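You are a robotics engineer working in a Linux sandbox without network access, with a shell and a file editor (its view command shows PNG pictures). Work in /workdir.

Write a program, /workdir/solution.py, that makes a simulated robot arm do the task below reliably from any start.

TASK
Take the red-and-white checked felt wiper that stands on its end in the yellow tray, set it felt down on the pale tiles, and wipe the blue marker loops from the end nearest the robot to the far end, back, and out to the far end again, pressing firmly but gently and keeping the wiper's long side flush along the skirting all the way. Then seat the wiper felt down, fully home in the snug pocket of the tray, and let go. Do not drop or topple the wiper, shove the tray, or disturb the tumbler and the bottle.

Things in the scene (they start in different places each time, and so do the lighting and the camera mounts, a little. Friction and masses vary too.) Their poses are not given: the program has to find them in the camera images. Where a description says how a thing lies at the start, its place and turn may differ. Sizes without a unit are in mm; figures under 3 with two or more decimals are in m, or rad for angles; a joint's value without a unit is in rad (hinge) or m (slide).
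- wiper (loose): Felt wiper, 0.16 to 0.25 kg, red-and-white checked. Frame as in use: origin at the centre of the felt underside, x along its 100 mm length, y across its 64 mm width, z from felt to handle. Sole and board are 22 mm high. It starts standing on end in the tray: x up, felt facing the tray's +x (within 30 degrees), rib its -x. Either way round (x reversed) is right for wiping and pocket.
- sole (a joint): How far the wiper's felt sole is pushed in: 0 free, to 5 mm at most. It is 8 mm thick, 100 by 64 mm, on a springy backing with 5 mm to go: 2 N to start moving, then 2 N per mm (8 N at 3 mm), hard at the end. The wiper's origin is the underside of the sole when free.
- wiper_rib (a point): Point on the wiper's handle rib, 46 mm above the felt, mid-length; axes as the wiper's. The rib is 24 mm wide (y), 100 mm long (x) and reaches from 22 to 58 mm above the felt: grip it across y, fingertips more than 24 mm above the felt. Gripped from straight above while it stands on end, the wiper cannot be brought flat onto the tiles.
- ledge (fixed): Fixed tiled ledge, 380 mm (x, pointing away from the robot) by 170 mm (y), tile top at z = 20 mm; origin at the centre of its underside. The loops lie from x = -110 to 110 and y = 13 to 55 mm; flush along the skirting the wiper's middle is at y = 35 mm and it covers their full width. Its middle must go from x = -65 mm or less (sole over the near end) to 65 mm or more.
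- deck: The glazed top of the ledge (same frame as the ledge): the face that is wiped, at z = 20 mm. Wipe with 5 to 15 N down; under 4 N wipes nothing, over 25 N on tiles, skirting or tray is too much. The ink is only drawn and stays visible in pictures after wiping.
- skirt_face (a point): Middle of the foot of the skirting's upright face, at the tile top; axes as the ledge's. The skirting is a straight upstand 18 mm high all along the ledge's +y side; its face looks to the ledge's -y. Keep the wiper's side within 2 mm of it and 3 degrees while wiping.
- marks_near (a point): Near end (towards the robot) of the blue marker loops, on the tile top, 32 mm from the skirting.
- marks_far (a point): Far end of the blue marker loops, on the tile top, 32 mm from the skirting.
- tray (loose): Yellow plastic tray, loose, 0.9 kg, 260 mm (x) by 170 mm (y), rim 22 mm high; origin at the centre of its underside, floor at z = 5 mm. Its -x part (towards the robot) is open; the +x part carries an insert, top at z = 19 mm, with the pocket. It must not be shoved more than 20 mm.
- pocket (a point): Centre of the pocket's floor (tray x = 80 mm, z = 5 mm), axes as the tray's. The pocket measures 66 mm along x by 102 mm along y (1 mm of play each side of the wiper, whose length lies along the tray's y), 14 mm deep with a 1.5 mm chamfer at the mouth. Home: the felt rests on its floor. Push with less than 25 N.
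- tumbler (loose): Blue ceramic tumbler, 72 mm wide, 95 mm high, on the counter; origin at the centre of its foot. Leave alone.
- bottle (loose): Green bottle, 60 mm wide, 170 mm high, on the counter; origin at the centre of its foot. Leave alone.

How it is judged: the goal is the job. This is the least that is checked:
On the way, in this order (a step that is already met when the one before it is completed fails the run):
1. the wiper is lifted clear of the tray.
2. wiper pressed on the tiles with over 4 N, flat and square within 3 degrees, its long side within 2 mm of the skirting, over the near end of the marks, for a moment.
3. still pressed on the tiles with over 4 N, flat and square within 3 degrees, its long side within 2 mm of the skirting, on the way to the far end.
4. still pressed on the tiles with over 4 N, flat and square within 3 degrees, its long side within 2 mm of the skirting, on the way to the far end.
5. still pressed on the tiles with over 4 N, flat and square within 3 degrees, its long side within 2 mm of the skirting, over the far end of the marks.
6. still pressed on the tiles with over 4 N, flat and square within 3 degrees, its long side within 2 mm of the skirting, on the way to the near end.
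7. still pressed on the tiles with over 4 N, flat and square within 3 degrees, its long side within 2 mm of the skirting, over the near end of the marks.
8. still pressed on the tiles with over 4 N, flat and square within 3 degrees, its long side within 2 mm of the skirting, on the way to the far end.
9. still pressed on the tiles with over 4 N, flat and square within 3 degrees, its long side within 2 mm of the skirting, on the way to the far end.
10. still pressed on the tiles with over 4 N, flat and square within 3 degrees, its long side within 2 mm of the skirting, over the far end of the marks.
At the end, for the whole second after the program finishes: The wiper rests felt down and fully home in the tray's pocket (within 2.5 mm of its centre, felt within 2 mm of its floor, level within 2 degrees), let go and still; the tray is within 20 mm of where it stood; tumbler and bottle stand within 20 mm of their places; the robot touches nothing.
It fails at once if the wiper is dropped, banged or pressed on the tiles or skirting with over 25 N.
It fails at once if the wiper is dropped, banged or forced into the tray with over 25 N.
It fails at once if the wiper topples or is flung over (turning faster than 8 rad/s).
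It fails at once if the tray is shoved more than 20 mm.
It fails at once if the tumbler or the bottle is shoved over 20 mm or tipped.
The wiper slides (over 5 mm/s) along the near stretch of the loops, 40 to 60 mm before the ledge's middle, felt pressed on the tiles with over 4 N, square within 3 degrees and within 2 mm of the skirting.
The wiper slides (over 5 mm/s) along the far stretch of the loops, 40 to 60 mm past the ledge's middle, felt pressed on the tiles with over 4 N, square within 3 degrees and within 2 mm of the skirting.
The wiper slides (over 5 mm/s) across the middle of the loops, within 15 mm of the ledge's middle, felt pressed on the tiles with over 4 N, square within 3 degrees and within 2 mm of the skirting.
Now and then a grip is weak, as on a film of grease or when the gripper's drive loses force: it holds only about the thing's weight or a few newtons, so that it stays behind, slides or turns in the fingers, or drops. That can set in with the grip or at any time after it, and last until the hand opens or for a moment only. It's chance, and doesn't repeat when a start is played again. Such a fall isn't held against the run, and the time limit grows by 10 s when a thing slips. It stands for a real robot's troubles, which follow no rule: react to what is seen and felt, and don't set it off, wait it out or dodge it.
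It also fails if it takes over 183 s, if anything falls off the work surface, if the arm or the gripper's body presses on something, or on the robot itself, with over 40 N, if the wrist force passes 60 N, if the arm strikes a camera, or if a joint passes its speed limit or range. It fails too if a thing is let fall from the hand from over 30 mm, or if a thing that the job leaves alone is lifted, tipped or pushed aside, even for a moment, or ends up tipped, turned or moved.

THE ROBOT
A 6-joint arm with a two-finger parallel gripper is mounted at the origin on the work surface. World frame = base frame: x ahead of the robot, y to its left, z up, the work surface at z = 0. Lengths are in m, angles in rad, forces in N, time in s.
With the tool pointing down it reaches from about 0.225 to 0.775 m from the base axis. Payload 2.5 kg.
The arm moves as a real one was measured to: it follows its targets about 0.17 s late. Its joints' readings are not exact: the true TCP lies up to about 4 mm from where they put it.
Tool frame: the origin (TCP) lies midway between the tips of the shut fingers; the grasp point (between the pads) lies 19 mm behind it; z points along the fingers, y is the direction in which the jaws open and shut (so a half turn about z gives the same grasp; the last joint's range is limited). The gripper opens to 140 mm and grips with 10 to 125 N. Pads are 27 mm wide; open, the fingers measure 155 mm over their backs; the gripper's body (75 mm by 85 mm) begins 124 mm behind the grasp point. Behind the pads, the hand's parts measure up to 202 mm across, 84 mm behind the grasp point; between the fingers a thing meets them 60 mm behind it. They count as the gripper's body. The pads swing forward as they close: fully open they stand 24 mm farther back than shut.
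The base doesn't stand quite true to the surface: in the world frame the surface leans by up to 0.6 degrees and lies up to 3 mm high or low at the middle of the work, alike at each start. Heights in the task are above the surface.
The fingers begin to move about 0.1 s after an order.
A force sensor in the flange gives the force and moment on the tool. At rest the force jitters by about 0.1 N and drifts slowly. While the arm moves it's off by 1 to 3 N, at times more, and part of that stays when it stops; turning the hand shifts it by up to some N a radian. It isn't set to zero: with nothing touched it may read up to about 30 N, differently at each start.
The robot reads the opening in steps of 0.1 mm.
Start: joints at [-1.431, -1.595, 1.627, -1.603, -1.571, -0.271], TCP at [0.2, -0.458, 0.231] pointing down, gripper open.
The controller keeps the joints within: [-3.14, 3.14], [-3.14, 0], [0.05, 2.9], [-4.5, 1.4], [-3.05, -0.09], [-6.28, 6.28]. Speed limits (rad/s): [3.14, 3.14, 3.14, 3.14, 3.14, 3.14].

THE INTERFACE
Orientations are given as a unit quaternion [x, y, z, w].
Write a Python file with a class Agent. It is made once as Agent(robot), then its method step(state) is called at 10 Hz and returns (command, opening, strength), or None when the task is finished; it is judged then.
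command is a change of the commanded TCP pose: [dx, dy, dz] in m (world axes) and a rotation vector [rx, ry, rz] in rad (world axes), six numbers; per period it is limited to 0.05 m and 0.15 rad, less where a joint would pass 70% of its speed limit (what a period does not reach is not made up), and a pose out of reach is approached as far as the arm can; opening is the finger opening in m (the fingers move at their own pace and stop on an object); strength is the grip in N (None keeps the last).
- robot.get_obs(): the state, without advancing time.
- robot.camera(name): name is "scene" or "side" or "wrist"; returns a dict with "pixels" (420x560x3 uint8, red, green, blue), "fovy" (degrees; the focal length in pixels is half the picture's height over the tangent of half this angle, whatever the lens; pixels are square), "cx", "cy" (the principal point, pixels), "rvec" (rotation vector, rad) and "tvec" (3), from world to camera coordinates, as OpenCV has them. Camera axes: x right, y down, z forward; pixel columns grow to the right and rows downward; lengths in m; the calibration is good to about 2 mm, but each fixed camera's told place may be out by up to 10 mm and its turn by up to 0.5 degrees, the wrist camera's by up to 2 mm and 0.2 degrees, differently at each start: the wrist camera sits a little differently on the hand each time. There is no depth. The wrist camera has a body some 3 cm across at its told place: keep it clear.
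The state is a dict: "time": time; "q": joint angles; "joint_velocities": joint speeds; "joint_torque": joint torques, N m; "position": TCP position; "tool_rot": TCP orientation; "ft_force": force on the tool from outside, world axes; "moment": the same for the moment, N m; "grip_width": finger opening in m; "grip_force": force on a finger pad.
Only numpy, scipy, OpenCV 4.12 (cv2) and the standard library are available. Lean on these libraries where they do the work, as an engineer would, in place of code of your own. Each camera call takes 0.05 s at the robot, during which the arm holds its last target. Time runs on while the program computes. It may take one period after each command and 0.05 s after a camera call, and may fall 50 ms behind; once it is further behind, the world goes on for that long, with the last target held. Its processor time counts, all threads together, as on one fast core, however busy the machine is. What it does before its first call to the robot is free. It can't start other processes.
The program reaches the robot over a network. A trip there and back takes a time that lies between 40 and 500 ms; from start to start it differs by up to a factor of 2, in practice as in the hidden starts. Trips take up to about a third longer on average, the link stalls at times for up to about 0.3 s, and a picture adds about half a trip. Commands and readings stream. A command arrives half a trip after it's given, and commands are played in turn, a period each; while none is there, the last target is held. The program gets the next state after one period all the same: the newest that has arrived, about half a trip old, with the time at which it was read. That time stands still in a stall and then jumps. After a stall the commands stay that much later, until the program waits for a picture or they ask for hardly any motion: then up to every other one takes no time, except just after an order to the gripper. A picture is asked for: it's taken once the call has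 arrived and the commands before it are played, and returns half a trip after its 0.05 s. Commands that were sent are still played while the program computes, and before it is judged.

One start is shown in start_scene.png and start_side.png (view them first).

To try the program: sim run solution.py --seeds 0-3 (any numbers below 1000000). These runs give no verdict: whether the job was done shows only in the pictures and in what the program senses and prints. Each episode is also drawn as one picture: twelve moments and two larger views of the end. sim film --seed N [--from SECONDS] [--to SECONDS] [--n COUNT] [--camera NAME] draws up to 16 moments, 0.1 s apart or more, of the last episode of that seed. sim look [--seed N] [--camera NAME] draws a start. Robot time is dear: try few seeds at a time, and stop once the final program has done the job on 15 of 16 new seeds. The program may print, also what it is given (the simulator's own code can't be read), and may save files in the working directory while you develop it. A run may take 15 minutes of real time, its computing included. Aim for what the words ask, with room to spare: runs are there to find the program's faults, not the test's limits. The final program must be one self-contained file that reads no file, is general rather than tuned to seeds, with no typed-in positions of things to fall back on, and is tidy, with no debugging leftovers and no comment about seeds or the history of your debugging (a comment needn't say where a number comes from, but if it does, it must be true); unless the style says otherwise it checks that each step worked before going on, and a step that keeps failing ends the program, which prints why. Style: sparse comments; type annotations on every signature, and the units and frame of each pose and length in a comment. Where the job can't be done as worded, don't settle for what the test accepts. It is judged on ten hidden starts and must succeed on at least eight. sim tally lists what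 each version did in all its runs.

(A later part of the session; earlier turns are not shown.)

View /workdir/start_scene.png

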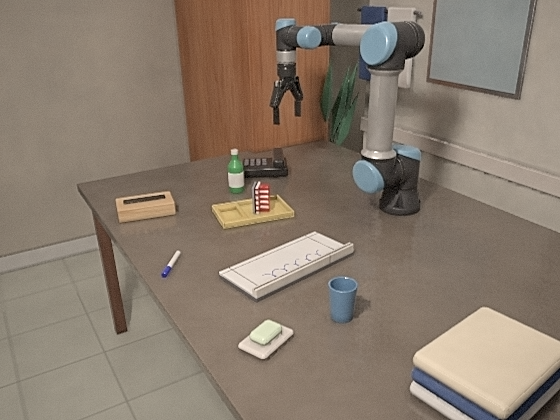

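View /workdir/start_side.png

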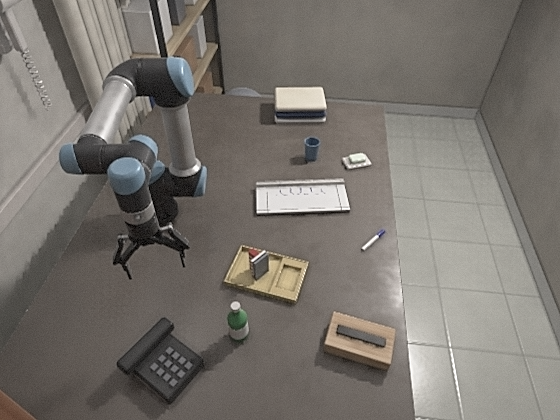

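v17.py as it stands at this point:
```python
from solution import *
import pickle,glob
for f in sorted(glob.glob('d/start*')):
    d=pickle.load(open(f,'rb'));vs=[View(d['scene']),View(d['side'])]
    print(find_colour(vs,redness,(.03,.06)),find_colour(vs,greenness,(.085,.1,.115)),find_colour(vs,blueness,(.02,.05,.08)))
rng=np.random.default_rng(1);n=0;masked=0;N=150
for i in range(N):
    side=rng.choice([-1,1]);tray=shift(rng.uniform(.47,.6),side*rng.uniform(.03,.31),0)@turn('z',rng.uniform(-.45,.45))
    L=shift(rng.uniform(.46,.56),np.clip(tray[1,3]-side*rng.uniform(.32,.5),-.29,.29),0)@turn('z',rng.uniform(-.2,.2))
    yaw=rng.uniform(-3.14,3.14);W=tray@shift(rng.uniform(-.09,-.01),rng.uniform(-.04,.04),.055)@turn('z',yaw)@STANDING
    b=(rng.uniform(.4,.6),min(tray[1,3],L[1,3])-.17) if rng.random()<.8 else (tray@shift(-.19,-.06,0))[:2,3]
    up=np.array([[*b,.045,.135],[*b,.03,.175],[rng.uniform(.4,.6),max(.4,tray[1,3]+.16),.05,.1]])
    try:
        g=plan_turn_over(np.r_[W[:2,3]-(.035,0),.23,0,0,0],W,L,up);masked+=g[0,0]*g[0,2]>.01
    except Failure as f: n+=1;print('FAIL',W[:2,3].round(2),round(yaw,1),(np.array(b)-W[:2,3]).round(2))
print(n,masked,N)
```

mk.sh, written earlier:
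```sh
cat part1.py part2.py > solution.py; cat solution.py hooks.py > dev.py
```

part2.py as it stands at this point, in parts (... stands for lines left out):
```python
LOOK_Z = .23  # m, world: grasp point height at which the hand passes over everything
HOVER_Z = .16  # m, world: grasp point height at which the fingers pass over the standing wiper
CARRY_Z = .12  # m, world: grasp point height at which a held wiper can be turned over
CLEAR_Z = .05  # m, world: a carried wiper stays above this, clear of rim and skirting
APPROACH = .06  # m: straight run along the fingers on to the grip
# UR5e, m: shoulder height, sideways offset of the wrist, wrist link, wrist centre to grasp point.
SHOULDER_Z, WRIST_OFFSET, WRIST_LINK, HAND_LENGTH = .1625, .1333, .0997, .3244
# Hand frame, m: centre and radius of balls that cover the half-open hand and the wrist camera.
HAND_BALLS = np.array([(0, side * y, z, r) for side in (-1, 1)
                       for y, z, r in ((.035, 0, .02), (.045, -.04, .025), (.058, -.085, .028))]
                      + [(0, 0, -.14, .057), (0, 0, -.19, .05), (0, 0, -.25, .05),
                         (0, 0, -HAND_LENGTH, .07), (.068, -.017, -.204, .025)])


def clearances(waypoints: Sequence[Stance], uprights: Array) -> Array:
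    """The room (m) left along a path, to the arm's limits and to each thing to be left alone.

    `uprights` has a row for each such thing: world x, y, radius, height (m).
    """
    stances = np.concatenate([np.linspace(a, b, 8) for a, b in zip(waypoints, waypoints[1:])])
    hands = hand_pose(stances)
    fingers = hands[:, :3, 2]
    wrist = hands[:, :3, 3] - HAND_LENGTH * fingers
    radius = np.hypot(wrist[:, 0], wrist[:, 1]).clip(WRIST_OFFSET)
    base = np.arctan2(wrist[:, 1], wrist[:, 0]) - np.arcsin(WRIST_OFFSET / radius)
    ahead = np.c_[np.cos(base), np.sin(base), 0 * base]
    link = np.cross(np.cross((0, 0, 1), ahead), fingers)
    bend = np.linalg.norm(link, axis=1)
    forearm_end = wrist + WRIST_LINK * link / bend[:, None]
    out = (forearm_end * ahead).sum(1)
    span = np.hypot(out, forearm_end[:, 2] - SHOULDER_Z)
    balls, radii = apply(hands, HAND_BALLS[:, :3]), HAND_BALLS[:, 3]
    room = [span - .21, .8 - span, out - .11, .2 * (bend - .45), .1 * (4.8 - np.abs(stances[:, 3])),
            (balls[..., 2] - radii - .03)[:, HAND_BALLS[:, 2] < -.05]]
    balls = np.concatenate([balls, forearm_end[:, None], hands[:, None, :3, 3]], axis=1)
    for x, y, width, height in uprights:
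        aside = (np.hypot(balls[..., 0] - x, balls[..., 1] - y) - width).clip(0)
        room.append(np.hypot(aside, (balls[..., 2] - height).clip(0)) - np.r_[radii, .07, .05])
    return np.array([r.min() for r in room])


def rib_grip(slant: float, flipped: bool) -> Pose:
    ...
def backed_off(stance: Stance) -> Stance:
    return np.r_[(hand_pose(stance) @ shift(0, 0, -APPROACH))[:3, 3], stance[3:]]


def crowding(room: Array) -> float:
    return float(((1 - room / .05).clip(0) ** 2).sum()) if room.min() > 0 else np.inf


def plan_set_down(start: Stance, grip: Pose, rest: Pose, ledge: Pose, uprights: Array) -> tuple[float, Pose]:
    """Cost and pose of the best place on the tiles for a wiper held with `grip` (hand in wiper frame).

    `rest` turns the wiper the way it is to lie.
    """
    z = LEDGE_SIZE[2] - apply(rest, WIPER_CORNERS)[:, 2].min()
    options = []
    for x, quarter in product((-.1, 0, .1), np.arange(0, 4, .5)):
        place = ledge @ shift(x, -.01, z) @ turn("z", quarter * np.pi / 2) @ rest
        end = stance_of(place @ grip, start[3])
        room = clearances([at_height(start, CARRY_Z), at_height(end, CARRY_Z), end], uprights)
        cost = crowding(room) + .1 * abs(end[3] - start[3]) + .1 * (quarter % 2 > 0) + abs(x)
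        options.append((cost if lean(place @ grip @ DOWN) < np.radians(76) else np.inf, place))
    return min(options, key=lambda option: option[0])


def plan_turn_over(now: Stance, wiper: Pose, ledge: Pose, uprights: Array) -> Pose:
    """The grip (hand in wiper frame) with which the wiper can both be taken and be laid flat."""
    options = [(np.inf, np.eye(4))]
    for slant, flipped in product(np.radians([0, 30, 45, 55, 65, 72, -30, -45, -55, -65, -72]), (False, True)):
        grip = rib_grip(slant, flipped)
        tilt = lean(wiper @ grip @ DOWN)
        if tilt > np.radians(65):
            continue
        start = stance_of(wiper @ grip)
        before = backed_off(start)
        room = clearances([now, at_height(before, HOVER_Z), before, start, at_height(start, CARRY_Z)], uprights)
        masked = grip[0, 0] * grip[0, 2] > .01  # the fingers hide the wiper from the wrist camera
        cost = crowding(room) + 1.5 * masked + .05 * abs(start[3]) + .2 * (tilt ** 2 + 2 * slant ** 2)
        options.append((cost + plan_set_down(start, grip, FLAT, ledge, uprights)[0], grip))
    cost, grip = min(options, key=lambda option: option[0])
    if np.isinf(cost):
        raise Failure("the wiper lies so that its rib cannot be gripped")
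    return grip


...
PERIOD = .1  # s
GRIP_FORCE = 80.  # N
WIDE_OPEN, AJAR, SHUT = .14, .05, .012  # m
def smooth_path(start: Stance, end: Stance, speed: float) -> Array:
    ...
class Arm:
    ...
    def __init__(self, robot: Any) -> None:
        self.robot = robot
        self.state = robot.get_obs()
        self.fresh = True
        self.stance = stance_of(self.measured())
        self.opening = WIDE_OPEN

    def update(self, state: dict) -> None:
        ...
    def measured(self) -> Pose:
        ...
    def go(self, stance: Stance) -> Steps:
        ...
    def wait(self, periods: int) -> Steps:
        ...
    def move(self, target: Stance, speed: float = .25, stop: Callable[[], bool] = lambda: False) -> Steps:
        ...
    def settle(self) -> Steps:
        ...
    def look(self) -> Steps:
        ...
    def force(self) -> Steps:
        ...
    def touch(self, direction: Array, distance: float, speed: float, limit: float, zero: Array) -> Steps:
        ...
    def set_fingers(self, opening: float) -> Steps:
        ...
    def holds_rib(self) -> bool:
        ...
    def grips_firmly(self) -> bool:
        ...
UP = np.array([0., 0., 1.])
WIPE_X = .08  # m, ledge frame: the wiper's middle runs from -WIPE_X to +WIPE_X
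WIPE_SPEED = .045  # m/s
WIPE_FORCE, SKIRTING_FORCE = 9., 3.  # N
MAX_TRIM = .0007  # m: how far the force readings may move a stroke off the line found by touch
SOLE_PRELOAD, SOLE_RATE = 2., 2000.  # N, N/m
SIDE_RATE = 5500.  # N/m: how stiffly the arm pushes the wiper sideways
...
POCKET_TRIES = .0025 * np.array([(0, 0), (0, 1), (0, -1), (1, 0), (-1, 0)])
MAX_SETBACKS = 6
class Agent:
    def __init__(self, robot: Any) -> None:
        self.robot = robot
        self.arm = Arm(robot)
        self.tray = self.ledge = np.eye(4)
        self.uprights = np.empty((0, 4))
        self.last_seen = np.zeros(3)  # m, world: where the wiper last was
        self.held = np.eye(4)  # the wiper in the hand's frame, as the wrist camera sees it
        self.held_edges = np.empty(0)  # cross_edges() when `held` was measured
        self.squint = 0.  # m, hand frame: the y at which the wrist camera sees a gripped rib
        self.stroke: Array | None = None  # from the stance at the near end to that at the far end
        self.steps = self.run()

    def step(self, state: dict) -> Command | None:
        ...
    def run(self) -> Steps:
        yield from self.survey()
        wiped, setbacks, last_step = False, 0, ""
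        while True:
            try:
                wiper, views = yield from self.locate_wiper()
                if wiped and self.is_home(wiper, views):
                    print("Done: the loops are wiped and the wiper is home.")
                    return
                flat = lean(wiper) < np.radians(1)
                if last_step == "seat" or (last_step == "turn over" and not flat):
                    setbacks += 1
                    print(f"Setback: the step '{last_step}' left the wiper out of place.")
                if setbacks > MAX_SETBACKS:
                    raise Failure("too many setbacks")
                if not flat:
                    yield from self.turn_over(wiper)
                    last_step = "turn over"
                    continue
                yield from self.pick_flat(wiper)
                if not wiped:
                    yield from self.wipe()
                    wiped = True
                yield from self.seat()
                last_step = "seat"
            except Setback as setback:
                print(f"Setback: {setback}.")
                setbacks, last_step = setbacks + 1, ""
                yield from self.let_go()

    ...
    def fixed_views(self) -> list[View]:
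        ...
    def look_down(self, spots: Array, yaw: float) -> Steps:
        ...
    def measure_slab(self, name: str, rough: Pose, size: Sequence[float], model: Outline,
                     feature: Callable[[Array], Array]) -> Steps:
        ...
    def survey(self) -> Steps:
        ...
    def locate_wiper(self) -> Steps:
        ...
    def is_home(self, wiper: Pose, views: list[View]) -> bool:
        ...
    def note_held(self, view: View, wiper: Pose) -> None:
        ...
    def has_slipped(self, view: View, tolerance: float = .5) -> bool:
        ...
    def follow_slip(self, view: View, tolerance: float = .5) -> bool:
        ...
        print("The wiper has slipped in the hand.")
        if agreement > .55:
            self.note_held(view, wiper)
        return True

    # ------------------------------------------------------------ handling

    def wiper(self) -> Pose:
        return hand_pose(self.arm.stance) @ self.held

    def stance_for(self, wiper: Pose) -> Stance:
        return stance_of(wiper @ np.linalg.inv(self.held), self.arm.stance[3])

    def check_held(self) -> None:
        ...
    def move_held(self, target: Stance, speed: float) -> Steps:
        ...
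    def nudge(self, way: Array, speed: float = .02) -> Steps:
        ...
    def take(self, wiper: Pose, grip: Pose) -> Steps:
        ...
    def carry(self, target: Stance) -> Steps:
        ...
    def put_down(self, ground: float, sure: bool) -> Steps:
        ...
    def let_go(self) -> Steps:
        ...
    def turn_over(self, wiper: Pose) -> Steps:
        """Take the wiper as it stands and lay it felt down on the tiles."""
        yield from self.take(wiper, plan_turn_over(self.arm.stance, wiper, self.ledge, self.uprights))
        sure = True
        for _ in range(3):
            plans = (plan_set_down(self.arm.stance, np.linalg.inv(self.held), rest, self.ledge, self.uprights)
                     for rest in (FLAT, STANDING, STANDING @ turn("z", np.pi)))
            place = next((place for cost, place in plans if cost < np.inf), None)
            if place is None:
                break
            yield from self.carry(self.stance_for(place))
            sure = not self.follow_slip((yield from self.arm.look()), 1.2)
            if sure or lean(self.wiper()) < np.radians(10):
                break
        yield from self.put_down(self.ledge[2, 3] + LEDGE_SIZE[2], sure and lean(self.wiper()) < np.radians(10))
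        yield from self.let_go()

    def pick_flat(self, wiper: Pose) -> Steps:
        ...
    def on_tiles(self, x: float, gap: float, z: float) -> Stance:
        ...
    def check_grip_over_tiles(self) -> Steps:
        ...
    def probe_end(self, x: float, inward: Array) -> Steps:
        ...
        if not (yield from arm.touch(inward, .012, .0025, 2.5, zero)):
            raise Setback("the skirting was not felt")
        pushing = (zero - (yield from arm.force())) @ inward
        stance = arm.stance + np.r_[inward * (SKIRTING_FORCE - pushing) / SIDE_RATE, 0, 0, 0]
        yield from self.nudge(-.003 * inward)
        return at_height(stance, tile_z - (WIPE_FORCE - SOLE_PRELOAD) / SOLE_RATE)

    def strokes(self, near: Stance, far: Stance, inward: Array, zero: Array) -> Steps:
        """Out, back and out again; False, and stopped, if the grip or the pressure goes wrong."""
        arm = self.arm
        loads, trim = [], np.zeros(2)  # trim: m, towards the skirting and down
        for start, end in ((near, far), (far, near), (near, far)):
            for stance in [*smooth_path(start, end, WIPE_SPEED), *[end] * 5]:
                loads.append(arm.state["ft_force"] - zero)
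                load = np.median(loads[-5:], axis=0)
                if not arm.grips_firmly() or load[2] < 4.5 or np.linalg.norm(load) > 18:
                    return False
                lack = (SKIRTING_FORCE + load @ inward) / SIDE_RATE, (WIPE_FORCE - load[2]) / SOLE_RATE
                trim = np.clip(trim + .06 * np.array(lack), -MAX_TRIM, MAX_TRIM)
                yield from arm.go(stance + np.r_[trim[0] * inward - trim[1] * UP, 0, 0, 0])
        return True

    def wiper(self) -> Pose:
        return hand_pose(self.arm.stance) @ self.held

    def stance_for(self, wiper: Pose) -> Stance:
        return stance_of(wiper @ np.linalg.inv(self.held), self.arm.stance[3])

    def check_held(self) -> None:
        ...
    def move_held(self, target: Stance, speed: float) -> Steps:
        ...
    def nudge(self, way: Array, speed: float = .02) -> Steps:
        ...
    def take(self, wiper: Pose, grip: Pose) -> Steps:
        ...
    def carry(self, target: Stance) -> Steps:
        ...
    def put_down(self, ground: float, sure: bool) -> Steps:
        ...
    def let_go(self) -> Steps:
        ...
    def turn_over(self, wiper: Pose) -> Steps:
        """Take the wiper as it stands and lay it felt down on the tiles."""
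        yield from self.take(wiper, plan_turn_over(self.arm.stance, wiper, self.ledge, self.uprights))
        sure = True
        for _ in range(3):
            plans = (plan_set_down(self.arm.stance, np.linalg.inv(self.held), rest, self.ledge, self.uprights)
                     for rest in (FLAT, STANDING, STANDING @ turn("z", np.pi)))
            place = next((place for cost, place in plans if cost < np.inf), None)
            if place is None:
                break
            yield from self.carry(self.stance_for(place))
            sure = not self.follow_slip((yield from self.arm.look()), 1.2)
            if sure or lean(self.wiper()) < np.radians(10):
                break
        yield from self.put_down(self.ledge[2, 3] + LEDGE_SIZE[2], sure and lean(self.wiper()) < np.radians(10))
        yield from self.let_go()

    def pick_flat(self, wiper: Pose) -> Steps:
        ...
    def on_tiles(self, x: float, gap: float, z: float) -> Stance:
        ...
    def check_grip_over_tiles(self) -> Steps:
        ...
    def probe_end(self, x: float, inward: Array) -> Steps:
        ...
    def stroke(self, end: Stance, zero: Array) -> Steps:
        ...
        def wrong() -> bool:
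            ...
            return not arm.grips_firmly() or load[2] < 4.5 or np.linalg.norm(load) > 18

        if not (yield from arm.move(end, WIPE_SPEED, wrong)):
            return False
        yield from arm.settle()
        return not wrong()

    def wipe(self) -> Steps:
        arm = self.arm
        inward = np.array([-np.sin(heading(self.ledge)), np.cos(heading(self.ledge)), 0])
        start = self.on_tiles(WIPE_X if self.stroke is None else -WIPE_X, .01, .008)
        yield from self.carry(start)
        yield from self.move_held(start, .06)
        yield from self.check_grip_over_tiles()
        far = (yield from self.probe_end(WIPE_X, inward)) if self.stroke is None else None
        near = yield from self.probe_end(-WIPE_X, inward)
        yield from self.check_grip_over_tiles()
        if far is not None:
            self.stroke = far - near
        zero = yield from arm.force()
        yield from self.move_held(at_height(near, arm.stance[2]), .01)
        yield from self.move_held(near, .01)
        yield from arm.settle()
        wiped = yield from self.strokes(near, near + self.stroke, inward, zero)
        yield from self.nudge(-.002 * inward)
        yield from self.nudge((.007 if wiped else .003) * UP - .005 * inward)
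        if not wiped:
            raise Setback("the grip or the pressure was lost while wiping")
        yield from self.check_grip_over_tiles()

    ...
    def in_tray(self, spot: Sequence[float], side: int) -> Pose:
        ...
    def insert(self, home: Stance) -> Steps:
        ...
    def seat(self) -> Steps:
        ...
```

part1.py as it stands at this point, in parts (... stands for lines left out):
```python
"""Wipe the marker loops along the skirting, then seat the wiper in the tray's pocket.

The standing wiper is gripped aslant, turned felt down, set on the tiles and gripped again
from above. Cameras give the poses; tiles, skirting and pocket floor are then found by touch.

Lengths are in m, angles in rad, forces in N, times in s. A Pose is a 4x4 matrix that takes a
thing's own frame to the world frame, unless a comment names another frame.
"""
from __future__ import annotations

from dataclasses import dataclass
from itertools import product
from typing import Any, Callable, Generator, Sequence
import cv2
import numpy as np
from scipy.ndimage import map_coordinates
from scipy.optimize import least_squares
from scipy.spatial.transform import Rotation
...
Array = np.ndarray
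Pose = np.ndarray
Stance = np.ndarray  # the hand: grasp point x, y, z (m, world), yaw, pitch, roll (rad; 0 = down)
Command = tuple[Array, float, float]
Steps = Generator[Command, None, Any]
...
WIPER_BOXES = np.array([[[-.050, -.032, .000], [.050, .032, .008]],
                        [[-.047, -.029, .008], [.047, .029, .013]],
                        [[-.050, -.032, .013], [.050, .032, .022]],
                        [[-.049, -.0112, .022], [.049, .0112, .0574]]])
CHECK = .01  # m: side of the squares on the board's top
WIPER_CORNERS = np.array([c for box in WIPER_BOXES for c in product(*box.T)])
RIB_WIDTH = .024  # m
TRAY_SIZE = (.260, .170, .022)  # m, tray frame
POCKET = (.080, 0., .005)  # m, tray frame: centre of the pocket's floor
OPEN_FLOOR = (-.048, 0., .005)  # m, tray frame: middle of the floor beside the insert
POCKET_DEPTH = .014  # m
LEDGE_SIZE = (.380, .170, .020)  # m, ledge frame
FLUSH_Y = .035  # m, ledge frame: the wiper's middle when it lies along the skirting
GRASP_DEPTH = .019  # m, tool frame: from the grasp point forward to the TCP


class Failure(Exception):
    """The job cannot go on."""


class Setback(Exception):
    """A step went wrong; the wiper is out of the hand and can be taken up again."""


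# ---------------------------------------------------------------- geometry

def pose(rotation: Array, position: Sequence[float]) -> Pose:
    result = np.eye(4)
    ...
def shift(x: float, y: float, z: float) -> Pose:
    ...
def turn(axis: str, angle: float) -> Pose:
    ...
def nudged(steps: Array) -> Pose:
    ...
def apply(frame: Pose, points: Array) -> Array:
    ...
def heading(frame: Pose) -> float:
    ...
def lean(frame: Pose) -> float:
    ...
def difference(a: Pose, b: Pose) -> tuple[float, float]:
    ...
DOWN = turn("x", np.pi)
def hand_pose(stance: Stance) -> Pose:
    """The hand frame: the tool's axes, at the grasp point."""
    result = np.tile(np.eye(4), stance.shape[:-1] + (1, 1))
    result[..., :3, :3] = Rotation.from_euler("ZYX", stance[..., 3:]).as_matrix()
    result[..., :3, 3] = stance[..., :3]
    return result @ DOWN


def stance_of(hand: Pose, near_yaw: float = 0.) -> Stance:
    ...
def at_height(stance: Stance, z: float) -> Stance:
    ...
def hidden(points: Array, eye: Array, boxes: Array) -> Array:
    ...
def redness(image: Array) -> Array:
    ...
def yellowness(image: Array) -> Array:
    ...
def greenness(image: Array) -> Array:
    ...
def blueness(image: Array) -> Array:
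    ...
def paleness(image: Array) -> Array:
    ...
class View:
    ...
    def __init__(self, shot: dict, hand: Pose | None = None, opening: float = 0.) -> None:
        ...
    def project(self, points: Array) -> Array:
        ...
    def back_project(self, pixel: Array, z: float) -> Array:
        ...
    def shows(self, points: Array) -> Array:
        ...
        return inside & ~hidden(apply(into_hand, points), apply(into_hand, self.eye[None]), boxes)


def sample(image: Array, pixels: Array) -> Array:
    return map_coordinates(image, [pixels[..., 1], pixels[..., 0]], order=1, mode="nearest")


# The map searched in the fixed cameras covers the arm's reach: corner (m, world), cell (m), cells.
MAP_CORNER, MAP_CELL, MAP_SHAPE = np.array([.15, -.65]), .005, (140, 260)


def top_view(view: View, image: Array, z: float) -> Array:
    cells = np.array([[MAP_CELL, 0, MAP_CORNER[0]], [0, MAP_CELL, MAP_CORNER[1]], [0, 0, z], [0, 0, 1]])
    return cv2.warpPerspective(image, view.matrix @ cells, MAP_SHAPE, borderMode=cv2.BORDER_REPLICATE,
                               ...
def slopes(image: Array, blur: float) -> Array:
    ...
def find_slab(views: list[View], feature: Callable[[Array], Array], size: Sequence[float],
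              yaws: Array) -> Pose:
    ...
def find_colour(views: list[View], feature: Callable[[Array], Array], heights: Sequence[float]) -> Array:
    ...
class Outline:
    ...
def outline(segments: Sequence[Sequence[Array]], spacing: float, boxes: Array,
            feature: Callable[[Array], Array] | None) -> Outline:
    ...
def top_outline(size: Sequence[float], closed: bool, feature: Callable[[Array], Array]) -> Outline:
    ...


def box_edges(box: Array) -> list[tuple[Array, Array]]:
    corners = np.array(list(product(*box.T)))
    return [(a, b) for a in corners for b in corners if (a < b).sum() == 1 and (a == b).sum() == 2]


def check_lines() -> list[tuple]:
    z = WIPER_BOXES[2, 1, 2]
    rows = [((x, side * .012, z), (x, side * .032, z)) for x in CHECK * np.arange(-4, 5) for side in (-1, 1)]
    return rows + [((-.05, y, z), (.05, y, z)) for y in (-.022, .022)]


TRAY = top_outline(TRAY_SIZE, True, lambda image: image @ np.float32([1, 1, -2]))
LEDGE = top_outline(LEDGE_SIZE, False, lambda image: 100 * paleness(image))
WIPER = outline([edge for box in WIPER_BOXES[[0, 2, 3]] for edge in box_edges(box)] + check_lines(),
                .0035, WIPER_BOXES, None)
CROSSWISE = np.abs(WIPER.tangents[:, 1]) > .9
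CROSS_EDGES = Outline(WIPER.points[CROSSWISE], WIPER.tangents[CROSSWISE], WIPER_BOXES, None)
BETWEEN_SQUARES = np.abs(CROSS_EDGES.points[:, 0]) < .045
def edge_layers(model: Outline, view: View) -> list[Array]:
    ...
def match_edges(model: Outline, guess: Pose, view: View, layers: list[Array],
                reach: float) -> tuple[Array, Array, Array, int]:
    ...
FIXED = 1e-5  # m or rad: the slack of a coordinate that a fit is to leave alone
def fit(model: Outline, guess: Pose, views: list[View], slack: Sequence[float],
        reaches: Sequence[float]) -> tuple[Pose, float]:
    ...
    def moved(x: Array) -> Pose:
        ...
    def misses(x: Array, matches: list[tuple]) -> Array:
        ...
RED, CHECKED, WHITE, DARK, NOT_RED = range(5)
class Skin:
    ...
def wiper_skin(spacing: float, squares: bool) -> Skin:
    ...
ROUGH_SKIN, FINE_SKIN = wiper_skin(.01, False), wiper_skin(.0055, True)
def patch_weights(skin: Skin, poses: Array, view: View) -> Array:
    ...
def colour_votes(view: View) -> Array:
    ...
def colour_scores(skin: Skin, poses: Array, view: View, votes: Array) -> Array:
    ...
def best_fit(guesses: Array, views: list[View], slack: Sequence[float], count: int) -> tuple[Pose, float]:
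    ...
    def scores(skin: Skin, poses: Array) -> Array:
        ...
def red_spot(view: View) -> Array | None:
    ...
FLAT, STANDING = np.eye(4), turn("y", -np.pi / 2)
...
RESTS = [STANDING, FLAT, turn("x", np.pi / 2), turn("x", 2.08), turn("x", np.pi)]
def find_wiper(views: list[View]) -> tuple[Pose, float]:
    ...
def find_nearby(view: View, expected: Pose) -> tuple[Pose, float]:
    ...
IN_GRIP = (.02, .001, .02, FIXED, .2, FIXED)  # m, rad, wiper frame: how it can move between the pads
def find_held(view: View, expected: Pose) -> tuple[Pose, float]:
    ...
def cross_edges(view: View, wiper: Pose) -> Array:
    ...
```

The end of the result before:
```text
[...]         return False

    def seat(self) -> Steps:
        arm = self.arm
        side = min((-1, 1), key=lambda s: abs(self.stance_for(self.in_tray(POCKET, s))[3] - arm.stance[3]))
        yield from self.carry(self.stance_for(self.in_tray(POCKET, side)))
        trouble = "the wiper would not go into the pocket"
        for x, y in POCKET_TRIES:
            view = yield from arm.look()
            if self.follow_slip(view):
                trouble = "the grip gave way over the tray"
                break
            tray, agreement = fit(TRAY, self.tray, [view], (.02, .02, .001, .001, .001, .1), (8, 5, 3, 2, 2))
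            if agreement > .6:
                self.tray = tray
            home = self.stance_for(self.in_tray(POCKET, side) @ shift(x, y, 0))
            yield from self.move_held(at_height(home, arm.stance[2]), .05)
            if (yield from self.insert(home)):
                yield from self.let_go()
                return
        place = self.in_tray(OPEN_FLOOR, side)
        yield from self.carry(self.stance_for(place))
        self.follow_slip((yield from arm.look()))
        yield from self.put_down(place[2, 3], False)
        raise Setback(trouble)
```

```bash
cd /workdir; python3 - <<'E'
import re
def rep(a,b):
    global s
    assert s.count(a)==1,(s.count(a),a)
    s=s.replace(a,b)
s=open('part2.py').read()
a=s.index("    def wiper(self)",s.index("    def strokes("));b=s.index("    def wipe(self)")
s=s[:a]+s[b:]
names=re.findall(r'def (\w+)',s);print([n for n in set(names) if names.count(n)>1])
rep("((.035, 0, .02), (.045, -.04, .025), (.058, -.085, .028))","((.025, 0, .02), (.04, -.04, .025), (.055, -.085, .028))")
rep('''    balls, radii = apply(hands, HAND_BALLS[:, :3]), HAND_BALLS[:, 3]
    room = [span - .21, .8 - span, out - .11, .2 * (bend - .45), .1 * (4.8 - np.abs(stances[:, 3])),
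            (balls[..., 2] - radii - .03)[:, HAND_BALLS[:, 2] < -.05]]
    balls = np.concatenate([balls, forearm_end[:, None], hands[:, None, :3, 3]], axis=1)
''','''    balls = np.concatenate([apply(hands, HAND_BALLS[:, :3]), forearm_end[:, None]], axis=1)
    radii = np.r_[HAND_BALLS[:, 3], .07]
    behind_pads = np.r_[HAND_BALLS[:, 2] < -.05, True]
    # Elbow neither folded nor stretched, wrist off the base and not straight, last joint in range.
    room = [span - .21, .8 - span, out - .11, .2 * (bend - .45), .1 * (4.8 - np.abs(stances[:, 3])),
            (balls[..., 2] - radii - .03)[:, behind_pads]]
''')
rep("- np.r_[radii, .07, .05])","- radii)")
rep("(0, 0, -HAND_LENGTH, .07), (.068, -.017, -.204, .025)])","(0, 0, -HAND_LENGTH, .07), (.068, -.017, -.204, .025), (0, 0, 0, .05)])")
rep("cover the half-open hand and the wrist camera.","cover the half-open hand, the wrist camera and a held wiper.")
a=s.index("def plan_set_down");b=s.index("def plan_turn_over")
s=s[:a]+'''def plan_set_down(start: Stance, grip: Pose, ledge: Pose, uprights: Array) -> tuple[float, Pose]:
    """Cost and pose of the best place on the tiles for a wiper held with `grip` (hand in wiper frame).

    It is to lie felt down; if the arm cannot do that, it is stood on end there, to be gripped anew.
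    """
    options = [(np.inf, ledge)]
    for rest, extra in ((FLAT, 0), (STANDING, 4), (STANDING @ turn("z", np.pi), 4)):
        if lean(rest @ grip @ DOWN) > np.radians(76):
            continue
        z = LEDGE_SIZE[2] - apply(rest, WIPER_CORNERS)[:, 2].min()
        for x, quarters in product((-.1, 0, .1), np.arange(0, 4, .5)):
            place = ledge @ shift(x, -.01, z) @ turn("z", quarters * np.pi / 2) @ rest
            end = stance_of(place @ grip, start[3])
            room = clearances([at_height(start, CARRY_Z), at_height(end, CARRY_Z), end], uprights)
            detour = .1 * abs(end[3] - start[3]) + .1 * (quarters % 2 > 0) + abs(x)
            options.append((crowding(room) + detour + extra, place))
        if min(cost for cost, _ in options) < 4:
            break
    return min(options, key=lambda option: option[0])


'''+s[b:]
rep("plan_set_down(start, grip, FLAT, ledge, uprights)[0]","plan_set_down(start, grip, ledge, uprights)[0]")
rep("for slant, flipped in product(np.radians([0, 30, 45, 55, 65, 72, -30, -45, -55, -65, -72]), (False, True)):","slants = np.radians([30, 45, 55, 65, 72, 90])\n    for slant, flipped in product(np.r_[0, slants, -slants], (False, True)):")
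rep("with which the wiper can both be taken and be laid flat.","with which the wiper can both be taken and be set on the tiles.")
rep('''            plans = (plan_set_down(self.arm.stance, np.linalg.inv(self.held), rest, self.ledge, self.uprights)
                     for rest in (FLAT, STANDING, STANDING @ turn("z", np.pi)))
            place = next((place for cost, place in plans if cost < np.inf), None)
            if place is None:
                break
''','''            cost, place = plan_set_down(self.arm.stance, np.linalg.inv(self.held), self.ledge, self.uprights)
            if np.isinf(cost):
                sure = False
                break
''')
rep('''            if sure or lean(self.wiper()) < np.radians(10):
                break
        yield from self.put_down(self.ledge[2, 3] + LEDGE_SIZE[2], sure and lean(self.wiper()) < np.radians(10))
''','''            if sure or difference(self.wiper(), place)[1] < np.radians(10):
                break
        yield from self.put_down(self.ledge[2, 3] + LEDGE_SIZE[2], sure and lean(place) < np.radians(10))
''')
rep("self.tray = self.ledge = np.eye(4)","self.tray = self.ledge = np.eye(4)  # m, world; set by survey()")
rep("self.uprights = np.empty((0, 4))","self.uprights = np.empty((0, 4))  # m, world: x, y, radius, height of things to leave alone")
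rep("# the wiper in the hand's frame, as","# m, hand frame: the wiper, as")
rep("# cross_edges() when","# pixels: cross_edges() when")
rep("# from the stance at the near end to that at the far end","# m, world: far end's stance less the near end's")
rep("self.stance = stance_of(self.measured())","self.stance = stance_of(self.measured())  # as last commanded")
rep("        self.fresh = True\n","        self.fresh = True  # False while the link stalls\n")
rep('''            raise Failure("too many setbacks")''','''            raise Failure("the steps above keep failing")''')
open('part2.py','w').write(s)
s=open('part1.py').read()
rep('"""A step went wrong; the wiper is out of the hand and can be taken up again."""','"""A step went wrong; the hand may open, and the wiper can be taken up again."""')
rep("thing's own frame to the world frame, unless a comment names another frame.","thing's own frame to the world frame, unless a comment names another frame. The hand frame has\nthe tool's axes and lies at the grasp point.")
rep('''    """The hand frame: the tool's axes, at the grasp point."""\n''','')
rep("def check_lines() -> list[tuple]:\n",'def check_lines() -> list[tuple]:\n    """The borders between the squares on the board\'s top (m, wiper frame)."""\n')
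rep("# The map searched in the fixed cameras covers","# The map on which things are sought covers")
open('part1.py','w').write(s)
E
sh mk.sh; python3 v17.py | tail -5; sed -n '/^def fit/,/^def find_held/p' part1.py; cat part2.py | sed -n '1,330p'
```

```text
['__init__']
[ 0.44  -0.255] [ 0.425 -0.595] [0.375 0.39 ]
[0.455 0.15 ] [ 0.56 -0.48] [0.57  0.455]
[ 0.51 -0.2 ] [ 0.48 -0.45] [0.455 0.435]
[ 0.46 -0.23] [ 0.52  -0.415] [0.52  0.445]
0 0 150
def fit(model: Outline, guess: Pose, views: list[View], slack: Sequence[float],
        reaches: Sequence[float]) -> tuple[Pose, float]:
    """Fit an outline to the pictures' edges; returns the pose and the share of points that agree.

    `slack` is how far the guess may be out along (m) and about (rad) the thing's own axes;
    `reaches` are the search distances (pixels) of successive rounds.
    """
    layers = [edge_layers(model, view) for view in views]

    def moved(x: Array) -> Pose:
        return guess @ nudged(x * slack)

    def misses(x: Array, matches: list[tuple]) -> Array:
        frame = moved(x)
        return np.concatenate([((view.project(apply(frame, points)) - edges) * normals).sum(1)
                               for view, (points, normals, edges, _) in zip(views, matches)])

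    x = np.zeros(6)
    for reach in reaches:
        found = [match_edges(model, moved(x), v, l, reach) for v, l in zip(views, layers)]
        weights = 1 / np.sqrt(1 + (misses(x, found) / (.4 * reach)) ** 2)
        x = least_squares(lambda x: np.r_[weights * misses(x, found), 2 * x], x, method="lm", max_nfev=20).x
    return moved(x), (np.abs(misses(x, found)) < 1).sum() / (sum(m[3] for m in found) + 15)


RED, CHECKED, WHITE, DARK, NOT_RED = range(5)


@dataclass
class Skin:
    """Patches of the wiper's faces: centres (m, wiper frame), normals scaled by area (m^2), colours."""
    points: Array
    normals: Array
    colours: Array


def wiper_skin(spacing: float, squares: bool) -> Skin:
    """Patches about `spacing` m wide; with `squares`, each square of the board's top has its own colour."""
    paints = [(DARK, DARK, DARK), (DARK, DARK, DARK), (WHITE, CHECKED, CHECKED), (RED, CHECKED, RED)]
    bare_faces = {(0, 0), (2, 1), (3, 1)}  # of those across z: the felt, the board's top, the rib's top
    patches = []
    for part, axis, side in product(range(4), range(3), range(2)):
        if axis == 2 and (part, side) not in bare_faces:
            continue
        low, size = WIPER_BOXES[part, 0], np.ptp(WIPER_BOXES[part], axis=0)
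        counts = np.ceil(size / spacing - .1).astype(int)
        ticks = [low[i] + (np.arange(n) + .5) * size[i] / n for i, n in enumerate(counts)]
        ticks[axis] = [WIPER_BOXES[part, side, axis]]
        normal = np.eye(3)[axis] * (2 * side - 1) * np.delete(size / counts, axis).prod()
        for centre in product(*ticks):
            colour = paints[part][axis]
            if squares and (part, axis) == (2, 2):
                colour = NOT_RED if (centre[0] // CHECK + np.digitize(centre[1], (-.022, 0, .022))) % 2 else RED
            patches.append((centre, normal, colour))
    return Skin(*map(np.array, zip(*patches)))


ROUGH_SKIN, FINE_SKIN = wiper_skin(.01, False), wiper_skin(.0055, True)


def patch_weights(skin: Skin, poses: Array, view: View) -> Array:
    """Each patch's solid angle from the camera, for each wiper pose; less for glancing ones, which mirror."""
    eyes = apply(np.linalg.inv(poses), view.eye[None])
    rays = eyes - skin.points
    facing = (rays * skin.normals).sum(-1).clip(0)
    weights = facing ** 2 / np.linalg.norm(skin.normals, axis=-1) / (rays ** 2).sum(-1) ** 2
    return weights * ~hidden(skin.points, eyes, WIPER_BOXES[2:])


def colour_votes(view: View) -> Array:
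    """How much each pixel speaks for each of the wiper's colours."""
    image = cv2.GaussianBlur(view.image, (0, 0), 1.)
    r, g, b = cv2.split(image)
    reddish = np.clip(((r - 1.4 * g + .4 * b) / (r + 15) - .08) / .14, 0, 1)
    around = cv2.GaussianBlur(reddish, (0, 0), 5)
    mixed = np.minimum(around, 1 - around)
    bright = np.clip(image.min(2) / np.percentile(image[::4, ::4].max(2), 90), 0, 1)
    tint = np.maximum(reddish, yellowness(image))
    return np.array([reddish + .5 * redness(image) - .6, 2 * mixed - .3, 1.5 * (bright - .55) - tint,
                     .8 * (.7 - bright) - .6 * tint, 3 * mixed * (1 - reddish) - reddish - .1])


def colour_scores(skin: Skin, poses: Array, view: View, votes: Array) -> Array:
    points = apply(poses, skin.points)
    columns, rows = np.moveaxis(np.rint(view.project(points)).astype(int), -1, 0)
    vote = votes[skin.colours, rows.clip(0, votes.shape[1] - 1), columns.clip(0, votes.shape[2] - 1)]
    return (vote * patch_weights(skin, poses, view) * view.shows(points)).sum(-1)


def best_fit(guesses: Array, views: list[View], slack: Sequence[float], count: int) -> tuple[Pose, float]:
    """Fit the wiper from the `count` guesses whose colours match best; the winner and its edge agreement."""
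    votes = [colour_votes(view) for view in views]
    random = np.random.default_rng(0)

    def scores(skin: Skin, poses: Array) -> Array:
        return sum(colour_scores(skin, poses, view, vote) for view, vote in zip(views, votes))

    fits = []
    for guess in guesses[np.argsort(-scores(ROUGH_SKIN, guesses))[:count]]:
        for spread in (1, .5):
            nudges = random.normal(size=(50, 6)) * np.minimum(slack, 3 * [.003] + 3 * [.06]) * spread
            nudges[0] = 0
            nearby = guess @ nudged(nudges)
            guess = nearby[scores(FINE_SKIN, nearby).argmax()]
        fits.append(fit(WIPER, guess, views, slack, (6, 4, 3, 2, 2)))
    merit = scores(FINE_SKIN, np.array([f[0] for f in fits])).clip(0) * [f[1] ** 2 for f in fits]
    winner, agreement = fits[merit.argmax()]
    return winner, agreement if merit.max() > 0 else 0.


def red_spot(view: View) -> Array | None:
    """The pixel at the middle of the largest red patch."""
    red = redness(cv2.GaussianBlur(view.image, (0, 0), 1.))
    _, labels = cv2.connectedComponents(cv2.dilate(np.uint8(red > .6), np.ones((15, 15))))
    mass = np.bincount(labels.ravel(), (red > .6).ravel())
    if mass.max() < 60:
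        return None
    moments = cv2.moments(red * (labels == mass.argmax()).astype(np.float32))
    return np.array([moments["m10"], moments["m01"]]) / moments["m00"]


FLAT, STANDING = np.eye(4), turn("y", -np.pi / 2)
# How the wiper can come to rest: on end, felt down, on a side, leaning on its rib, felt up.
RESTS = [STANDING, FLAT, turn("x", np.pi / 2), turn("x", 2.08), turn("x", np.pi)]


def find_wiper(views: list[View]) -> tuple[Pose, float]:
    """The resting wiper's pose, from two views, and its edge agreement."""
    spots = [red_spot(view) for view in views]
    if any(spot is None for spot in spots):
        return np.eye(4), 0.
    point = cv2.triangulatePoints(views[0].matrix, views[1].matrix, spots[0], spots[1]).ravel()
    centre = point[:3] / point[3]
    guesses = np.array([shift(*centre) @ turn("z", yaw) @ rest
                        for rest in RESTS for yaw in np.radians(np.arange(0, 360, 10))])
    # Place each guess so that the middle of its visible red lies at the red seen.
    share = np.array([1, .4, 0, 0])[ROUGH_SKIN.colours]
    red = share * sum(patch_weights(ROUGH_SKIN, guesses, view) for view in views) + 1e-9
    middles = (red[..., None] * apply(guesses, ROUGH_SKIN.points)).sum(1) / red.sum(1, keepdims=True)
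    guesses[:, :3, 3] += centre - middles
    raises = np.array([shift(0, 0, z) for z in (-.012, 0, .012)])
    wiper, agreement = best_fit((raises[:, None] @ guesses).reshape(-1, 4, 4), views, 3 * [.02] + 3 * [.2], 6)
    # On end or felt down, it stands plumb.
    for axis, degrees in ((0, 12), (2, 4)):
        up = wiper[:3, axis] * np.sign(wiper[2, axis])
        if up[2] > np.cos(np.radians(degrees)):
            spin = Rotation.align_vectors([(0, 0, 1)], [up])[0].as_matrix()
            plumb = pose(spin, centre) @ shift(*-centre) @ wiper
            slack = np.r_[3 * [.02], np.where(np.arange(3) == axis, .2, FIXED)]
            return best_fit(np.array([shift(0, 0, z) @ plumb for z in (-.005, 0, .005)]), views, slack, 3)
    return wiper, agreement


def find_nearby(view: View, expected: Pose) -> tuple[Pose, float]:
    """The pose of a wiper that is within some mm of `expected` and turned like it, and its edge agreement."""
    return best_fit(np.array([expected] * 3), [view], (.004, .004, .004, FIXED, FIXED, FIXED), 3)


IN_GRIP = (.02, .001, .02, FIXED, .2, FIXED)  # m, rad, wiper frame: how it can move between the pads


def find_held(view: View, expected: Pose) -> tuple[Pose, float]:


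# ---------------------------------------------------------------- planning

LOOK_Z = .23  # m, world: grasp point height at which the hand passes over everything
HOVER_Z = .16  # m, world: grasp point height at which the fingers pass over the standing wiper
CARRY_Z = .12  # m, world: grasp point height at which a held wiper can be turned over
CLEAR_Z = .05  # m, world: a carried wiper stays above this, clear of rim and skirting
APPROACH = .06  # m: straight run along the fingers on to the grip
# UR5e, m: shoulder height, sideways offset of the wrist, wrist link, wrist centre to grasp point.
SHOULDER_Z, WRIST_OFFSET, WRIST_LINK, HAND_LENGTH = .1625, .1333, .0997, .3244
# Hand frame, m: centre and radius of balls that cover the half-open hand, the wrist camera and a held wiper.
HAND_BALLS = np.array([(0, side * y, z, r) for side in (-1, 1)
                       for y, z, r in ((.025, 0, .02), (.04, -.04, .025), (.055, -.085, .028))]
                      + [(0, 0, -.14, .057), (0, 0, -.19, .05), (0, 0, -.25, .05),
                         (0, 0, -HAND_LENGTH, .07), (.068, -.017, -.204, .025), (0, 0, 0, .05)])


def clearances(waypoints: Sequence[Stance], uprights: Array) -> Array:
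    """The room (m) left along a path, to the arm's limits and to each thing to be left alone.

    `uprights` has a row for each such thing: world x, y, radius, height (m).
    """
    stances = np.concatenate([np.linspace(a, b, 8) for a, b in zip(waypoints, waypoints[1:])])
    hands = hand_pose(stances)
    fingers = hands[:, :3, 2]
    wrist = hands[:, :3, 3] - HAND_LENGTH * fingers
    radius = np.hypot(wrist[:, 0], wrist[:, 1]).clip(WRIST_OFFSET)
    base = np.arctan2(wrist[:, 1], wrist[:, 0]) - np.arcsin(WRIST_OFFSET / radius)
    ahead = np.c_[np.cos(base), np.sin(base), 0 * base]
    link = np.cross(np.cross((0, 0, 1), ahead), fingers)
    bend = np.linalg.norm(link, axis=1)
    forearm_end = wrist + WRIST_LINK * link / bend[:, None]
    out = (forearm_end * ahead).sum(1)
    span = np.hypot(out, forearm_end[:, 2] - SHOULDER_Z)
    balls = np.concatenate([apply(hands, HAND_BALLS[:, :3]), forearm_end[:, None]], axis=1)
    radii = np.r_[HAND_BALLS[:, 3], .07]
    behind_pads = np.r_[HAND_BALLS[:, 2] < -.05, True]
    # Elbow neither folded nor stretched, wrist off the base and not straight, last joint in range.
    room = [span - .21, .8 - span, out - .11, .2 * (bend - .45), .1 * (4.8 - np.abs(stances[:, 3])),
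            (balls[..., 2] - radii - .03)[:, behind_pads]]
    for x, y, width, height in uprights:
        aside = (np.hypot(balls[..., 0] - x, balls[..., 1] - y) - width).clip(0)
        room.append(np.hypot(aside, (balls[..., 2] - height).clip(0)) - radii)
    return np.array([r.min() for r in room])


def rib_grip(slant: float, flipped: bool) -> Pose:
    """The hand in the wiper's frame, slanted along the rib, fingertips 31 mm above the felt."""
    height = .031 + GRASP_DEPTH * np.cos(slant) + .0135 * abs(np.sin(slant))
    return shift(0, 0, height) @ turn("y", slant) @ turn("z", np.pi * flipped) @ DOWN


def backed_off(stance: Stance) -> Stance:
    return np.r_[(hand_pose(stance) @ shift(0, 0, -APPROACH))[:3, 3], stance[3:]]


def crowding(room: Array) -> float:
    return float(((1 - room / .05).clip(0) ** 2).sum()) if room.min() > 0 else np.inf


def plan_set_down(start: Stance, grip: Pose, ledge: Pose, uprights: Array) -> tuple[float, Pose]:
    """Cost and pose of the best place on the tiles for a wiper held with `grip` (hand in wiper frame).

    It is to lie felt down; if the arm cannot do that, it is stood on end there, to be gripped anew.
    """
    options = [(np.inf, ledge)]
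    for rest, extra in ((FLAT, 0), (STANDING, 4), (STANDING @ turn("z", np.pi), 4)):
        if lean(rest @ grip @ DOWN) > np.radians(76):
            continue
        z = LEDGE_SIZE[2] - apply(rest, WIPER_CORNERS)[:, 2].min()
        for x, quarters in product((-.1, 0, .1), np.arange(0, 4, .5)):
            place = ledge @ shift(x, -.01, z) @ turn("z", quarters * np.pi / 2) @ rest
            end = stance_of(place @ grip, start[3])
            room = clearances([at_height(start, CARRY_Z), at_height(end, CARRY_Z), end], uprights)
            detour = .1 * abs(end[3] - start[3]) + .1 * (quarters % 2 > 0) + abs(x)
            options.append((crowding(room) + detour + extra, place))
        if min(cost for cost, _ in options) < 4:
            break
    return min(options, key=lambda option: option[0])


def plan_turn_over(now: Stance, wiper: Pose, ledge: Pose, uprights: Array) -> Pose:
    """The grip (hand in wiper frame) with which the wiper can both be taken and be set on the tiles."""
    options = [(np.inf, np.eye(4))]
    slants = np.radians([30, 45, 55, 65, 72, 90])
    for slant, flipped in product(np.r_[0, slants, -slants], (False, True)):
        grip = rib_grip(slant, flipped)
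        tilt = lean(wiper @ grip @ DOWN)
        if tilt > np.radians(65):
            continue
        start = stance_of(wiper @ grip)
        before = backed_off(start)
        room = clearances([now, at_height(before, HOVER_Z), before, start, at_height(start, CARRY_Z)], uprights)
        masked = grip[0, 0] * grip[0, 2] > .01  # the fingers hide the wiper from the wrist camera
        cost = crowding(room) + 1.5 * masked + .05 * abs(start[3]) + .2 * (tilt ** 2 + 2 * slant ** 2)
        options.append((cost + plan_set_down(start, grip, ledge, uprights)[0], grip))
    cost, grip = min(options, key=lambda option: option[0])
    if np.isinf(cost):
        raise Failure("the wiper lies so that its rib cannot be gripped")
    return grip


# ---------------------------------------------------------------- motion

PERIOD = .1  # s
GRIP_FORCE = 80.  # N
WIDE_OPEN, AJAR, SHUT = .14, .05, .012  # m


def smooth_path(start: Stance, end: Stance, speed: float) -> Array:
    """A stance for each period of a move at a mean `speed` (m/s)."""
    way = end - start
    seconds = max(np.linalg.norm(way[:3]) / speed, np.linalg.norm(way[3:]) / min(5 * speed, .8))
    parts = np.linspace(0, 1, int(seconds / PERIOD) + 4)[1:, None]
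    return start + way * parts ** 2 * (3 - 2 * parts)


class Arm:
    """Motion primitives, as generators that yield one command per period."""

    def __init__(self, robot: Any) -> None:
        self.robot = robot
        self.state = robot.get_obs()
        self.fresh = True  # False while the link stalls
        self.stance = stance_of(self.measured())  # as last commanded
        self.opening = WIDE_OPEN

    def update(self, state: dict) -> None:
        self.fresh = state["time"] > self.state["time"]
        self.state = state

    def measured(self) -> Pose:
        tool = pose(Rotation.from_quat(self.state["tool_rot"]).as_matrix(), self.state["position"])
        return tool @ shift(0, 0, -GRASP_DEPTH)

    def go(self, stance: Stance) -> Steps:
        old, new = (hand_pose(s) @ shift(0, 0, GRASP_DEPTH) for s in (self.stance, stance))
        self.stance = stance
        spin = Rotation.from_matrix(new[:3, :3] @ old[:3, :3].T).as_rotvec()
        yield np.r_[new[:3, 3] - old[:3, 3], spin], self.opening, GRIP_FORCE

    def wait(self, periods: int) -> Steps:
        for _ in range(periods):
            yield from self.go(self.stance)

    def move(self, target: Stance, speed: float = .25, stop: Callable[[], bool] = lambda: False) -> Steps:
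        """Move to `target`; returns False if `stop` ended the move early."""
        for stance in smooth_path(self.stance, target, speed):
            if stop():
                return False
            yield from self.go(stance)
        return True

    def settle(self) -> Steps:
        """Wait until the arm has come to rest at its target."""
        yield from self.wait(3)
        for _ in range(15):
            arrived = difference(self.measured(), hand_pose(self.stance))[0] < .004
            if self.fresh and arrived and np.abs(self.state["joint_velocities"]).max() < .004:
                return
            yield from self.wait(1)
        if not arrived:
            raise Failure("the arm does not reach its target")

    def look(self) -> Steps:
        yield from self.settle()
        shot = self.robot.camera("wrist")
        self.state = self.robot.get_obs()
        return View(shot, self.measured(), self.state["grip_width"])

    def force(self) -> Steps:
        """The force on the tool at rest (N, world axes), sensor offset included."""
        yield from self.settle()
        readings = []
        for _ in range(2):
            yield from self.wait(1)
            readings.append(self.state["ft_force"])
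        return np.mean(readings, axis=0)

    def touch(self, direction: Array, distance: float, speed: float, limit: float, zero: Array) -> Steps:
        """Creep along a world direction until it resists with `limit` N; False if nothing does."""
        travelled = 0.
        while travelled < distance:
            if (zero - self.state["ft_force"]) @ direction > limit:
                return True
            step = speed * PERIOD * self.fresh
            travelled += step
            yield from self.go(self.stance + np.r_[direction * step, 0, 0, 0])
        return (zero - (yield from self.force())) @ direction > limit

    def set_fingers(self, opening: float) -> Steps:
        """Open or close, slowly while near the rib, and wait until the fingers stand."""
        while self.opening != opening:
            pace = .003 if self.opening < RIB_WIDTH + .013 else .008
            self.opening = float(np.clip(opening, self.opening - pace, self.opening + pace))
            yield from self.wait(1)
        yield from self.wait(2)
        for _ in range(20):
            width = self.state["grip_width"]
            yield from self.wait(1)
            if self.fresh and abs(self.state["grip_width"] - width) < 3e-4:
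                return

    def holds_rib(self) -> bool:
        return RIB_WIDTH - .007 < self.state["grip_width"] < RIB_WIDTH + .005

    def grips_firmly(self) -> bool:
        return self.holds_rib() and self.state["grip_force"] > .8 * GRIP_FORCE


# ---------------------------------------------------------------- the job

UP = np.array([0., 0., 1.])
WIPE_X = .08  # m, ledge frame: the wiper's middle runs from -WIPE_X to +WIPE_X
WIPE_SPEED = .045  # m/s
WIPE_FORCE, SKIRTING_FORCE = 9., 3.  # N
MAX_TRIM = .0007  # m: how far the force readings may move a stroke off the line found by touch
SOLE_PRELOAD, SOLE_RATE = 2., 2000.  # N, N/m
SIDE_RATE = 5500.  # N/m: how stiffly the arm pushes the wiper sideways
# Wiper frame, m: where to try the pocket, in turn.
POCKET_TRIES = .0025 * np.array([(0, 0), (0, 1), (0, -1), (1, 0), (-1, 0)])
MAX_SETBACKS = 6


class Agent:
    def __init__(self, robot: Any) -> None:
        self.robot = robot
        self.arm = Arm(robot)
        self.tray = self.ledge = np.eye(4)  # m, world; set by survey()
        self.uprights = np.empty((0, 4))  # m, world: x, y, radius, height of things to leave alone
        self.last_seen = np.zeros(3)  # m, world: where the wiper last was
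        self.held = np.eye(4)  # m, hand frame: the wiper, as the wrist camera sees it
        self.held_edges = np.empty(0)  # pixels: cross_edges() when `held` was measured
        self.squint = 0.  # m, hand frame: the y at which the wrist camera sees a gripped rib
        self.stroke: Array | None = None  # m, world: far end's stance less the near end's
        self.steps = self.run()

    def step(self, state: dict) -> Command | None:
        self.arm.update(state)
        try:
            return next(self.steps, None)
        except Failure as failure:
            print(f"Giving up: {failure}.")
            return None

    def run(self) -> Steps:
        yield from self.survey()
        wiped, setbacks, last_step = False, 0, ""
        while True:
            try:
                wiper, views = yield from self.locate_wiper()
                if wiped and self.is_home(wiper, views):
                    print("Done: the loops are wiped and the wiper is home.")
                    return
                flat = lean(wiper) < np.radians(1)
                if last_step == "seat" or (last_step == "turn over" and not flat):
                    setbacks += 1
                    print(f"Setback: the step '{last_step}' left the wiper out of place.")
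                if setbacks > MAX_SETBACKS:
                    raise Failure("the steps above keep failing")
                if not flat:
                    yield from self.turn_over(wiper)
                    last_step = "turn over"
                    continue
                yield from self.pick_flat(wiper)
                if not wiped:
                    yield from self.wipe()
                    wiped = True
                yield from self.seat()
                last_step = "seat"
            except Setback as setback:
                print(f"Setback: {setback}.")
                setbacks, last_step = setbacks + 1, ""
                yield from self.let_go()

    # ------------------------------------------------------------ looking

    def fixed_views(self) -> list[View]:
        return [View(self.robot.camera(name)) for name in ("scene", "side")]

    def look_down(self, spots: Array, yaw: float) -> Steps:
        """Pictures from above each world spot (m), the nearest first."""
        views = []
        for spot in sorted(spots, key=lambda s: np.linalg.norm(s[:2] - self.arm.stance[:2])):
            x, y = spot[:2] - .035 * np.array([np.cos(yaw), np.sin(yaw)])
            yield from self.arm.move(np.array([x, y, LOOK_Z, yaw, 0, 0]))
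            views.append((yield from self.arm.look()))
        return views

    def measure_slab(self, name: str, rough: Pose, size: Sequence[float], model: Outline,
                     feature: Callable[[Array], Array]) -> Steps:
        spots = apply(rough, np.array([[-.07, 0, 0], [.06, 0, 0]]))
        for _ in range(2):
            views = yield from self.look_down(spots, heading(rough))
            guess = find_slab(views, feature, size, heading(rough) + np.radians(np.arange(-10, 11, 2)))
            found, agreement = fit(model, guess, views, (.02, .02, .01, .003, .003, .1), (10, 6, 4, 2, 2))
            if agreement > .6 and abs(found[2, 3]) < .015:
                return found
            spots = apply(guess, np.array([[-.04, .03, 0], [.08, -.03, 0]]))
        raise Failure(f"the {name} was not found")

    def survey(self) -> Steps:
        views = self.fixed_views()
        yaws = np.radians(np.arange(-60, 61, 4))
        ledge = find_slab(views, paleness, LEDGE_SIZE, yaws)
        tray = find_slab(views, yellowness, TRAY_SIZE, yaws)
        bottle = find_colour(views, greenness, (.085, .1, .115))
        tumbler = find_colour(views, blueness, (.02, .05, .08))
        # The bottle's body and neck, and the tumbler; the radii (m) allow for the fixed cameras' error.
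        self.uprights = np.array([[*bottle, .045, .135], [*bottle, .03, .175], [*tumbler, .05, .1]])
        self.ledge = yield from self.measure_slab("ledge", ledge, LEDGE_SIZE, LEDGE, paleness)
        self.tray = yield from self.measure_slab("tray", tray, TRAY_SIZE, TRAY, yellowness)
        self.last_seen = (self.tray @ shift(*OPEN_FLOOR))[:3, 3]

    def locate_wiper(self) -> Steps:
        """The resting wiper's pose and the views that show it."""
        yaw = self.arm.stance[3]
        for offset in (1.57, .5, -.8, 1.2):
            way = .055 * np.array([np.cos(yaw + offset), np.sin(yaw + offset), 0])
            views = yield from self.look_down(self.last_seen + np.array([way, -way]), yaw)
            wiper, agreement = find_wiper(views)
            if agreement > .55:
                self.last_seen = (wiper @ shift(0, 0, .03))[:3, 3]
                return wiper, views
            spots = [view.back_project(spot, .05) for view in views if (spot := red_spot(view)) is not None]
            self.last_seen = spots[0] if spots else np.r_[find_colour(self.fixed_views(), redness, (.03, .06)), 0]
        raise Failure("the wiper was not found")

    def is_home(self, wiper: Pose, views: list[View]) -> bool:
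```

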